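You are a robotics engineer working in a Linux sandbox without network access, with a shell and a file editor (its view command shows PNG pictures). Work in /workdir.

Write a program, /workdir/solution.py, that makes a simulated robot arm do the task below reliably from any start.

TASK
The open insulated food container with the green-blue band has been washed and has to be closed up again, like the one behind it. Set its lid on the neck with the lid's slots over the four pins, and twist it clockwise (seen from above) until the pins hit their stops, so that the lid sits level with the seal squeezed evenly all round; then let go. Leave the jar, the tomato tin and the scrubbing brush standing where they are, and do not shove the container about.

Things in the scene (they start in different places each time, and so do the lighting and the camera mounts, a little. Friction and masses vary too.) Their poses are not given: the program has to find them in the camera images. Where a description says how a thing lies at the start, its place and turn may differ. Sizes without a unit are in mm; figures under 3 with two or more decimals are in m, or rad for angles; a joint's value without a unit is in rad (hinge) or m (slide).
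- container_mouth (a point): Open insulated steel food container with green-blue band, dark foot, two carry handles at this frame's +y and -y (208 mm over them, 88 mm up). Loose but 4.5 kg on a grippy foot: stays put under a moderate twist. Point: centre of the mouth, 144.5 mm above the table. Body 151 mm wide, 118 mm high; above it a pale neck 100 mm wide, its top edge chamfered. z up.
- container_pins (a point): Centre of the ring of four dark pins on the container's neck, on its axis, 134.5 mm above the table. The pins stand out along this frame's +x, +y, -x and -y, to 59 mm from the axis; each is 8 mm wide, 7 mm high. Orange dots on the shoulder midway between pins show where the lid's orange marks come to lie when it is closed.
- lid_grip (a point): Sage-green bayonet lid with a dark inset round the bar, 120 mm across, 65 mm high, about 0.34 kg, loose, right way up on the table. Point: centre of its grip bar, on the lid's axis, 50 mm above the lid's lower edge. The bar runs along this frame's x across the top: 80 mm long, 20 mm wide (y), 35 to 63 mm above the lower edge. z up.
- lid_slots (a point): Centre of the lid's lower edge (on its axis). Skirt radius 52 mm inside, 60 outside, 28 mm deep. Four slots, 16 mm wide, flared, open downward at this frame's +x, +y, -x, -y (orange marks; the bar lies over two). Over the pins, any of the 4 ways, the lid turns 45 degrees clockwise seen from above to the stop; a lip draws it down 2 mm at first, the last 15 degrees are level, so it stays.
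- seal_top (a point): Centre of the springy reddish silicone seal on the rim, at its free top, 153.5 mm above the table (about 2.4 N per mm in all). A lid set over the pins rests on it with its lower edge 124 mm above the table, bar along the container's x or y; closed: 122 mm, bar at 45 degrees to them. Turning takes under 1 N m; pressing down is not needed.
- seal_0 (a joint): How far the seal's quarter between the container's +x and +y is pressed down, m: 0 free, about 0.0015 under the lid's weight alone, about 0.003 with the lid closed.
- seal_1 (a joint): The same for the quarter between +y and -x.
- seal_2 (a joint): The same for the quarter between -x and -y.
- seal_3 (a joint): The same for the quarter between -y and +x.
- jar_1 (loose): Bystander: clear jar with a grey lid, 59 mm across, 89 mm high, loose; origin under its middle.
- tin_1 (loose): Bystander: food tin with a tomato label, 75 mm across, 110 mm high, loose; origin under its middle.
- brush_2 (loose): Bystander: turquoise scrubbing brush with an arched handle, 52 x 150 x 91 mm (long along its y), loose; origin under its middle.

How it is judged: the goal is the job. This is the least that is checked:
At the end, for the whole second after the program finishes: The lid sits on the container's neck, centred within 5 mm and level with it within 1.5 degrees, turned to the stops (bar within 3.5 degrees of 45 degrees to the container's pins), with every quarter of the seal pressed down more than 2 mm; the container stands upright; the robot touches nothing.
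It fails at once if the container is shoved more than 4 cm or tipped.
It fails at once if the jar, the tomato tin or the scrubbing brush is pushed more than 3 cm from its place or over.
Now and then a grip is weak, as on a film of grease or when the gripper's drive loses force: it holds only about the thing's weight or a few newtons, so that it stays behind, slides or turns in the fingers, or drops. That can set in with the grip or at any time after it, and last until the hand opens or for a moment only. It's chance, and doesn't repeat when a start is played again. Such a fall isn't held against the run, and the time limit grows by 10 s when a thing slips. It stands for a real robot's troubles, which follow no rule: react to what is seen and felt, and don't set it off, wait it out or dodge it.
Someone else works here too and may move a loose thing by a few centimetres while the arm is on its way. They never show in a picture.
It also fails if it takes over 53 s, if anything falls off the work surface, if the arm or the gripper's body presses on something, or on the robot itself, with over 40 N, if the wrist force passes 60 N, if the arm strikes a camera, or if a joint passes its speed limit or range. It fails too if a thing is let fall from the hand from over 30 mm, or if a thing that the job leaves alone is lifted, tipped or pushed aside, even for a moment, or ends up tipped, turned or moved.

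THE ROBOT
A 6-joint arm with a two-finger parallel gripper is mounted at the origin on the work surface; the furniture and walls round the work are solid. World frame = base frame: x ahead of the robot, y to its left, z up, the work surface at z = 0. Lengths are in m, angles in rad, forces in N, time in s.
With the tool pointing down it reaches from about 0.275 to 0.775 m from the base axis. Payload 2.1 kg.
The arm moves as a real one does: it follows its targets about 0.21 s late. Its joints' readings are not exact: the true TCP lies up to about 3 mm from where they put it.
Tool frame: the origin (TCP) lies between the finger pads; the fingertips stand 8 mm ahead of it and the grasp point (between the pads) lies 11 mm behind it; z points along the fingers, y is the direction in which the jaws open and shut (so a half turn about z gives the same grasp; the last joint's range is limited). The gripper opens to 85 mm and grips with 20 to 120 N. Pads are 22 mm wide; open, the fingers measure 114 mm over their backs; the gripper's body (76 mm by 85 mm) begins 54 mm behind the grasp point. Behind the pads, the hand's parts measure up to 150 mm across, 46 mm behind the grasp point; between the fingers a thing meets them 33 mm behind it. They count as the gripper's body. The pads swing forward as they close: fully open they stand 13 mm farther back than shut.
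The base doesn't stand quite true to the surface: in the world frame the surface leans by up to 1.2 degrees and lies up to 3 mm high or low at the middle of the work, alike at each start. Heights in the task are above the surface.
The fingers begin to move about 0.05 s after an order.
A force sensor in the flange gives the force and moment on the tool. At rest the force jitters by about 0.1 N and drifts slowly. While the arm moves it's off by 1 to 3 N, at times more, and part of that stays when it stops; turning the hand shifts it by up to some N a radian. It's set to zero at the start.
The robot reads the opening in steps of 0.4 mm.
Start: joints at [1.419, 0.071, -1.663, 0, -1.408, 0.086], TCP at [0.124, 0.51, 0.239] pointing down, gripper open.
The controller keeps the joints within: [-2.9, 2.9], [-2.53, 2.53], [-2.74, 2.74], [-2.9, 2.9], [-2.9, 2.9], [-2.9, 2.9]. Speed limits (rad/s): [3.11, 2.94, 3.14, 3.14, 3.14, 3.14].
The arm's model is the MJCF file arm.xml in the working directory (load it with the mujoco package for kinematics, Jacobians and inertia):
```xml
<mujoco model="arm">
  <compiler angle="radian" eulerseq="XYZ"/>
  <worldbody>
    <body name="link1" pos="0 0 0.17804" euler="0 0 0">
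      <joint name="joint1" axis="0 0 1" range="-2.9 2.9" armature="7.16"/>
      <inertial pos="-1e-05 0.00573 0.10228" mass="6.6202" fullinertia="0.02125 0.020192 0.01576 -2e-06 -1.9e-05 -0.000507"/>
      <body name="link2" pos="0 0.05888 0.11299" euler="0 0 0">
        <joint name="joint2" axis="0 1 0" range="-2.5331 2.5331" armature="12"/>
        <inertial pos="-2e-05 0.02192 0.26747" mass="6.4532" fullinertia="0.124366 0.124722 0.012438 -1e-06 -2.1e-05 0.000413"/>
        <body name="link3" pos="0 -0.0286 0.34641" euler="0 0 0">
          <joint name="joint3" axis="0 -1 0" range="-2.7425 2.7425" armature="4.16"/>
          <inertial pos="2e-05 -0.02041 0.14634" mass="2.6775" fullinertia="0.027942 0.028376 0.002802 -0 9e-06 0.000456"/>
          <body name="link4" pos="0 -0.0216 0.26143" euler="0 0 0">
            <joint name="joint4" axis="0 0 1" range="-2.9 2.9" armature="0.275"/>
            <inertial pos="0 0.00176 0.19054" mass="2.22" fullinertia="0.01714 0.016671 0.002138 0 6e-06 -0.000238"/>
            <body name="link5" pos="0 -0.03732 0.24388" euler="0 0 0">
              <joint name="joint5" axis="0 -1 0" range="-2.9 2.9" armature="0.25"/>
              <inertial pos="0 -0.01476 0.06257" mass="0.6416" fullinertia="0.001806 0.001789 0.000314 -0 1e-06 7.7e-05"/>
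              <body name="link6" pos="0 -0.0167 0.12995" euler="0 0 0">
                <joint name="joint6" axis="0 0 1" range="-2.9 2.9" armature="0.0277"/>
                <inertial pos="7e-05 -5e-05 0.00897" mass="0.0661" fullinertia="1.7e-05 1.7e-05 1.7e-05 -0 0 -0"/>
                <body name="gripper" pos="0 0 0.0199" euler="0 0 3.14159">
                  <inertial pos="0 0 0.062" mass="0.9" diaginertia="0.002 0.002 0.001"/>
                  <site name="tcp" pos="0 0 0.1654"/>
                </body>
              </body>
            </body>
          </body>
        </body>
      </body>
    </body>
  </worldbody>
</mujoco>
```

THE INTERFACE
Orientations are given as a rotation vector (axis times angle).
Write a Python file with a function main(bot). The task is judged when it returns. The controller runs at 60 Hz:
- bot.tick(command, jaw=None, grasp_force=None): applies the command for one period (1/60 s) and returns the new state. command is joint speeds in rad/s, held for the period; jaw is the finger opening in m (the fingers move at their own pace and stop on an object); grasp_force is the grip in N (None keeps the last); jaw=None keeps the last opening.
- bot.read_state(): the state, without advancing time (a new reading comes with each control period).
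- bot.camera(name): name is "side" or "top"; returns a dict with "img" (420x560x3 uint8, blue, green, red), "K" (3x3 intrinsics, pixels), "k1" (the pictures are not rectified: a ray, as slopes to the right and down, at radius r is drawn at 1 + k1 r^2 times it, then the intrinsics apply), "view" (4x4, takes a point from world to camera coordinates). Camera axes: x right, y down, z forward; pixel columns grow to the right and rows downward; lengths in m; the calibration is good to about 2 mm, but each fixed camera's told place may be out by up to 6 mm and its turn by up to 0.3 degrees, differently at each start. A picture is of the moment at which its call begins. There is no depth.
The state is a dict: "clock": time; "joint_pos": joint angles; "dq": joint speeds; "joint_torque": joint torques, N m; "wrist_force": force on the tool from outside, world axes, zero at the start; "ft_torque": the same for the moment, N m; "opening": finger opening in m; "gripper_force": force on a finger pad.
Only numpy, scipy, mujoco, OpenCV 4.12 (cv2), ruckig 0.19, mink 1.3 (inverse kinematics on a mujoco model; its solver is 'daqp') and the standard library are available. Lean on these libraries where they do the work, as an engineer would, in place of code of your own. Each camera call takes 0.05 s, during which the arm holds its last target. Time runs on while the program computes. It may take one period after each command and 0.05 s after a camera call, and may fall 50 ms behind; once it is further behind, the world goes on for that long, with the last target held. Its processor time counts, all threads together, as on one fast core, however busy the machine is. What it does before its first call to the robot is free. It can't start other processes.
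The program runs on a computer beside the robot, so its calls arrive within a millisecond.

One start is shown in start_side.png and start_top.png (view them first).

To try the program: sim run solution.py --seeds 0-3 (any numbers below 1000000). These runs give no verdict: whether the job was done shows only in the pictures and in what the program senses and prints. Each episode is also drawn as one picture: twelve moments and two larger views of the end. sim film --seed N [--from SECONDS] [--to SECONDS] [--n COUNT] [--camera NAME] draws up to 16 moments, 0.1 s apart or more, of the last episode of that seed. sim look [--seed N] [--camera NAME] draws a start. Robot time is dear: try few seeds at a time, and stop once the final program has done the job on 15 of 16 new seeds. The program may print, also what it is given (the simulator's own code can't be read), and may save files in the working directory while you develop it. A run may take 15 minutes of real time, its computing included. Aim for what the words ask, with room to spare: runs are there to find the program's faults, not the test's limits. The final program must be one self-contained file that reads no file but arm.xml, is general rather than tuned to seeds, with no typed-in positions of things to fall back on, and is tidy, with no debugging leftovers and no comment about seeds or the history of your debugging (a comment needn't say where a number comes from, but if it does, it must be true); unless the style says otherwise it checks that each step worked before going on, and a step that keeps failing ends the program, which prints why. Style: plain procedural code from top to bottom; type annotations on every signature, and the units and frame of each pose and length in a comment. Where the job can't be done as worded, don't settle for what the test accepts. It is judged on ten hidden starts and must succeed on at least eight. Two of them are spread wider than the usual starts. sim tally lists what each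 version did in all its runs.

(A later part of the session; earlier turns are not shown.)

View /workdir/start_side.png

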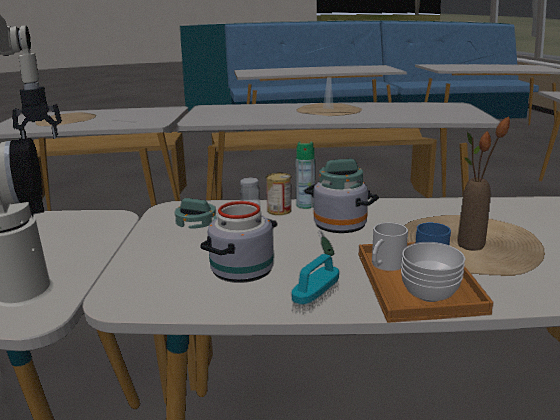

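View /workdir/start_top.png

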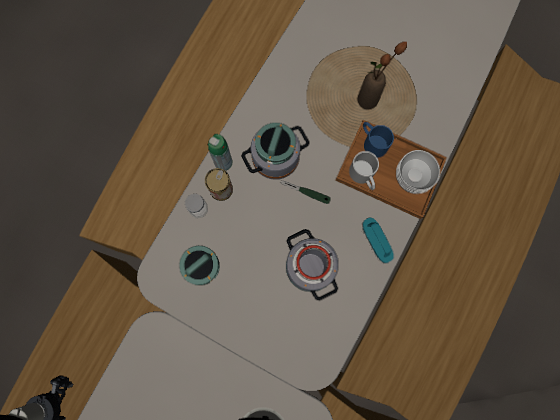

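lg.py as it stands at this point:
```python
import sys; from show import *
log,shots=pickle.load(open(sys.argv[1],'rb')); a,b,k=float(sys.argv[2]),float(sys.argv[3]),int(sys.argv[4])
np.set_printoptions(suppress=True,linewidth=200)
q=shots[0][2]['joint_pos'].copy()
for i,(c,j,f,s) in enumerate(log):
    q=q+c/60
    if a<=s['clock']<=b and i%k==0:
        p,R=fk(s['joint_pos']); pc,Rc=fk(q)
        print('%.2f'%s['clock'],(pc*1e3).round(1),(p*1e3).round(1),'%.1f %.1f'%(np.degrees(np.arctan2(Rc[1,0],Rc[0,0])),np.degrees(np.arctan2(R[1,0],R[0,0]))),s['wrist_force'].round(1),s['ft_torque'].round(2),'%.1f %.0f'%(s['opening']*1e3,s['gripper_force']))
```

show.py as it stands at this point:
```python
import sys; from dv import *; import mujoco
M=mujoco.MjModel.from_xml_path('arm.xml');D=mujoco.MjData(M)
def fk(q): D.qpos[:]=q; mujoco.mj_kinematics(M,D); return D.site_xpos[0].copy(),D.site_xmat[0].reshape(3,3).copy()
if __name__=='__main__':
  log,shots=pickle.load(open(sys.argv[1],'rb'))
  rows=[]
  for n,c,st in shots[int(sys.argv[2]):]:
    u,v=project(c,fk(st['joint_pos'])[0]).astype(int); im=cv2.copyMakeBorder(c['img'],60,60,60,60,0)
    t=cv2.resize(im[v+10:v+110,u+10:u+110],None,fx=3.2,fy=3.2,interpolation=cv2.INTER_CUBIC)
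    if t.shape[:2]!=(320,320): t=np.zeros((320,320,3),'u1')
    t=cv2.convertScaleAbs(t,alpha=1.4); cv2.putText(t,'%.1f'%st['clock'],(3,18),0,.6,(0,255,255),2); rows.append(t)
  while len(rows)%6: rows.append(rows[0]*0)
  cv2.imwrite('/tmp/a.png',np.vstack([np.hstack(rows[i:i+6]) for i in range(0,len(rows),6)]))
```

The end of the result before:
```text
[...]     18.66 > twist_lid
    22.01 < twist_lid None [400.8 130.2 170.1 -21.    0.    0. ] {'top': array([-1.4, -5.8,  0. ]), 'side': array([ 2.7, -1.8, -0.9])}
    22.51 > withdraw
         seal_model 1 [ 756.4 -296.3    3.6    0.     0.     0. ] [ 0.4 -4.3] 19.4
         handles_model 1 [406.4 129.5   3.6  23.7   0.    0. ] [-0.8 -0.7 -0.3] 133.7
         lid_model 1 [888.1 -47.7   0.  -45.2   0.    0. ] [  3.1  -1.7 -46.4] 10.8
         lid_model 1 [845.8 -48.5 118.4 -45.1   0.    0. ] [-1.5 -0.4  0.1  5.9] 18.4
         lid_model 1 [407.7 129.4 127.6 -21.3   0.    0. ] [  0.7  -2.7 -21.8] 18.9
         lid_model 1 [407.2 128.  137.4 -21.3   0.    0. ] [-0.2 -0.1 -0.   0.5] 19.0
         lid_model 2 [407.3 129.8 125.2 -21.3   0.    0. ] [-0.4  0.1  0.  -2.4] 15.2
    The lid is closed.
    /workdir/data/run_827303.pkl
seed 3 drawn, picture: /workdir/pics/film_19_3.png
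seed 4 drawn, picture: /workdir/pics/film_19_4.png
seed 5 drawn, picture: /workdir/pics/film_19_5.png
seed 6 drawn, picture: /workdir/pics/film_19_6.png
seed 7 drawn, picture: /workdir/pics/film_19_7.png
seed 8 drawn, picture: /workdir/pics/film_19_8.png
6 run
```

```bash
cd /workdir; python lg.py data/run_927892.pkl 20.4 23.3 4; cat > pl.py <<'E'
import sys; from show import *
im=np.full((900,1500,3),255,'u1')
for k,f in enumerate(sys.argv[1:]):
    log,shots=pickle.load(open(f,'rb'))
    i=max(j for j in range(len(log)) if log[j][3]['gripper_force']>80); L=log[i-260:i]
    y=np.unwrap([np.arctan2(*fk(s['joint_pos'])[1][[1,0],0]) for *_,s in L]); j=len(y)-np.argmax(np.abs(y-y[-1])[::-1]>=min(np.radians(44),np.abs(y-y[-1]).max()))
    y0=np.median(y[max(0,j-60):j-25]); t=np.array([s['ft_torque'][2] for *_,s in L]); t0=np.median(t[max(0,j-60):j-25])
    pts=np.c_[np.degrees(y0-y)*25+50,750-(t-t0)*800].astype('i4'); cv2.polylines(im,[pts],False,tuple(int(c) for c in np.random.RandomState(k).randint(0,220,3)),1)
for v in np.arange(0,1,.1): cv2.putText(im,'%.1f'%v,(0,int(750-v*800)),0,.5,(0,0,0))
for v in range(0,56,5): cv2.putText(im,str(v),(50+v*25,880),0,.5,(0,0,0))
cv2.imwrite('/tmp/a.png',im)
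E
python pl.py data/run_*.pkl
```

View /tmp/a.png

```text
20.45 [ 449.4 -238.9  164.6] [ 449.6 -239.9  166.5] -37.1 -32.5 [ 4.7 -4.   7. ] [-0.22 -0.02 -0.09] 18.1 99
20.52 [ 449.4 -238.9  164.5] [ 449.7 -239.9  166.4] -38.2 -34.1 [ 5.3 -3.5  7.2] [-0.23 -0.06 -0.11] 18.1 99
20.58 [ 449.4 -238.9  164.5] [ 449.7 -239.9  166.4] -39.1 -35.6 [ 5.  -4.1  7.8] [-0.24 -0.06 -0.11] 18.1 99
20.65 [ 449.4 -238.9  164.4] [ 449.7 -239.8  166.4] -39.9 -36.9 [ 4.7 -5.2  7.7] [-0.28 -0.05 -0.11] 18.1 99
20.72 [ 449.4 -238.9  164.4] [ 449.8 -239.8  166.4] -40.5 -38.0 [ 4.2 -5.7  8.6] [-0.27 -0.03 -0.1 ] 18.1 99
20.78 [ 449.4 -238.9  164.3] [ 449.8 -239.8  166.3] -41.0 -39.0 [ 4.2 -4.7  8. ] [-0.24 -0.06 -0.11] 18.1 99
20.85 [ 449.4 -238.9  164.3] [ 449.8 -239.8  166.3] -41.4 -39.7 [ 4.5 -4.9  8.9] [-0.25 -0.05 -0.11] 18.1 99
20.92 [ 449.4 -238.9  164.3] [ 449.8 -239.8  166.3] -41.8 -40.4 [ 4.2 -4.8  8.8] [-0.25 -0.04 -0.1 ] 18.1 99
20.98 [ 449.4 -238.9  164.2] [ 449.8 -239.8  166.2] -42.1 -40.9 [ 4.2 -4.8  9. ] [-0.24 -0.02 -0.09] 18.1 99
21.05 [ 449.4 -238.9  164.2] [ 449.8 -239.8  166.2] -42.5 -41.4 [ 4.5 -4.9  9.1] [-0.25 -0.08 -0.13] 18.1 99
21.12 [ 449.4 -238.9  164.2] [ 449.8 -239.8  166.1] -42.9 -41.8 [ 4.7 -4.8  9. ] [-0.27 -0.06 -0.13] 18.1 100
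21.18 [ 449.4 -238.9  164.2] [ 449.8 -239.8  166.1] -43.3 -42.2 [ 5.  -5.2  9.6] [-0.25 -0.11 -0.11] 18.1 100
21.25 [ 449.4 -238.9  164.2] [ 449.9 -239.8  166.1] -43.7 -42.6 [ 6.4 -3.6 10.1] [ 0.07 -0.33  0.06] 18.1 100
21.32 [ 449.4 -238.9  164.2] [ 450.  -239.7  166.1] -44.0 -42.9 [ 7.4 -2.4  9.5] [ 0.27 -0.48  0.23] 18.1 100
21.38 [ 449.5 -238.8  164.2] [ 450.2 -239.5  166.1] -44.4 -43.3 [ 8.1 -1.6 10.5] [ 0.45 -0.65  0.37] 18.1 100
21.45 [ 449.5 -238.7  164.2] [ 450.3 -239.4  166.1] -44.8 -43.6 [ 7.8 -2.3  9.8] [ 0.31 -0.6   0.28] 18.1 100
21.52 [ 449.6 -238.7  164.2] [ 450.3 -239.4  166.1] -45.2 -44.0 [ 7.8 -2.5 10. ] [ 0.3  -0.61  0.29] 18.1 100
21.58 [ 449.7 -238.6  164.2] [ 450.4 -239.4  166.1] -45.6 -44.4 [ 7.3 -2.1 10.1] [ 0.3 -0.6  0.3] 18.1 100
21.65 [ 449.7 -238.5  164.2] [ 450.4 -239.3  166.1] -46.0 -44.8 [ 7.4 -2.8 10.1] [ 0.24 -0.6   0.31] 18.1 100
21.72 [ 449.8 -238.5  164.2] [ 450.4 -239.2  166.1] -46.3 -45.2 [ 7.3 -3.  10. ] [ 0.17 -0.59  0.31] 18.1 100
21.78 [ 449.8 -238.5  164.2] [ 450.4 -239.2  166.1] -46.7 -45.6 [ 6.5 -3.4 10.7] [ 0.03 -0.41  0.33] 18.1 100
21.85 [ 449.8 -238.4  164.3] [ 450.5 -239.2  166.1] -47.1 -45.9 [ 6.1 -3.8 11.4] [-0.08 -0.28  0.34] 18.1 100
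21.92 [ 449.8 -238.4  164.3] [ 450.5 -239.2  166.1] -47.5 -46.3 [ 5.6 -3.9 11.4] [-0.11 -0.23  0.36] 18.1 100
21.98 [ 449.9 -238.4  164.4] [ 450.5 -239.2  166.1] -47.9 -46.7 [ 5.8 -4.5 11.3] [-0.15 -0.2   0.34] 18.1 100
22.05 [ 449.9 -238.4  164.4] [ 450.5 -239.2  166.1] -48.2 -47.1 [ 5.9 -4.6 11.8] [-0.19 -0.2   0.33] 18.1 100
22.12 [ 449.9 -238.4  164.4] [ 450.5 -239.2  166.1] -48.6 -47.5 [ 5.3 -4.3 11.7] [-0.16 -0.16  0.35] 18.1 100
22.18 [ 449.9 -238.4  164.5] [ 450.5 -239.2  166.1] -49.0 -47.9 [ 5.6 -4.3 11.6] [-0.17 -0.17  0.35] 18.1 100
22.25 [ 449.9 -238.4  164.5] [ 450.5 -239.1  166.1] -49.4 -48.2 [ 5.5 -4.  11.5] [-0.16 -0.17  0.35] 18.1 100
22.32 [ 449.9 -238.4  164.6] [ 450.5 -239.1  166.1] -49.8 -48.6 [ 5.3 -4.  11.7] [-0.15 -0.17  0.35] 18.1 100
22.38 [ 449.9 -238.4  164.6] [ 450.5 -239.1  166.1] -50.2 -49.0 [ 5.6 -4.3 11.9] [-0.16 -0.18  0.33] 18.1 100
22.45 [ 449.9 -238.4  164.7] [ 450.5 -239.1  166.1] -50.5 -49.4 [ 5.3 -4.5 11.9] [-0.19 -0.16  0.35] 18.1 100
22.52 [ 449.9 -238.4  164.7] [ 450.5 -239.1  166.1] -50.9 -49.8 [ 5.  -5.  11.5] [-0.19 -0.12  0.35] 18.1 100
22.58 [ 449.9 -238.4  164.8] [ 450.5 -239.1  166.1] -51.3 -50.2 [ 4.9 -5.1 11.6] [-0.22 -0.16  0.35] 18.1 100
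22.65 [ 449.9 -238.3  164.8] [ 450.5 -239.1  166.1] -51.7 -50.5 [ 5.3 -4.6 11.4] [-0.21 -0.19  0.35] 18.1 100
22.72 [ 450.  -238.3  164.9] [ 450.5 -239.   166.1] -52.1 -50.9 [ 5.4 -4.7 10.5] [-0.23 -0.21  0.34] 18.1 100
22.78 [ 449.9 -238.4  164.9] [ 450.5 -239.   166.1] -51.2 -51.3 [ 5.3 -4.5 10.6] [-0.2  -0.2   0.35] 18.1 100
22.85 [ 449.9 -238.4  164.9] [ 450.5 -239.   166.1] -51.2 -51.6 [ 5.4 -4.6 10. ] [-0.21 -0.23  0.27] 18.1 100
22.92 [ 449.9 -238.4  164.9] [ 450.5 -239.   166.1] -51.2 -51.6 [ 5.5 -4.6  9.9] [-0.22 -0.24  0.23] 18.1 100
22.98 [ 449.9 -238.4  164.9] [ 450.5 -239.   166.1] -51.2 -51.5 [ 5.4 -4.6  9.7] [-0.2  -0.26  0.14] 18.1 100
23.05 [ 449.9 -238.4  164.9] [ 450.5 -239.   166.1] -51.2 -51.4 [ 5.5 -4.6  9.8] [-0.2  -0.26  0.05] 18.1 100
23.12 [ 449.9 -238.4  164.9] [ 450.5 -239.   166.1] -51.2 -51.3 [ 5.5 -4.7  9.7] [-0.2  -0.27  0.01] 18.1 100
23.18 [ 449.9 -238.4  164.9] [ 450.3 -239.   166. ] -51.2 -51.3 [ 4.4 -4.7  0.3] [-0.3  -0.27 -0.23] 24.1 0
23.25 [ 449.9 -238.4  164.9] [ 450.2 -238.9  165.7] -51.2 -51.3 [ 4.7 -4.8  0.5] [-0.28 -0.3  -0.24] 33.9 0
```

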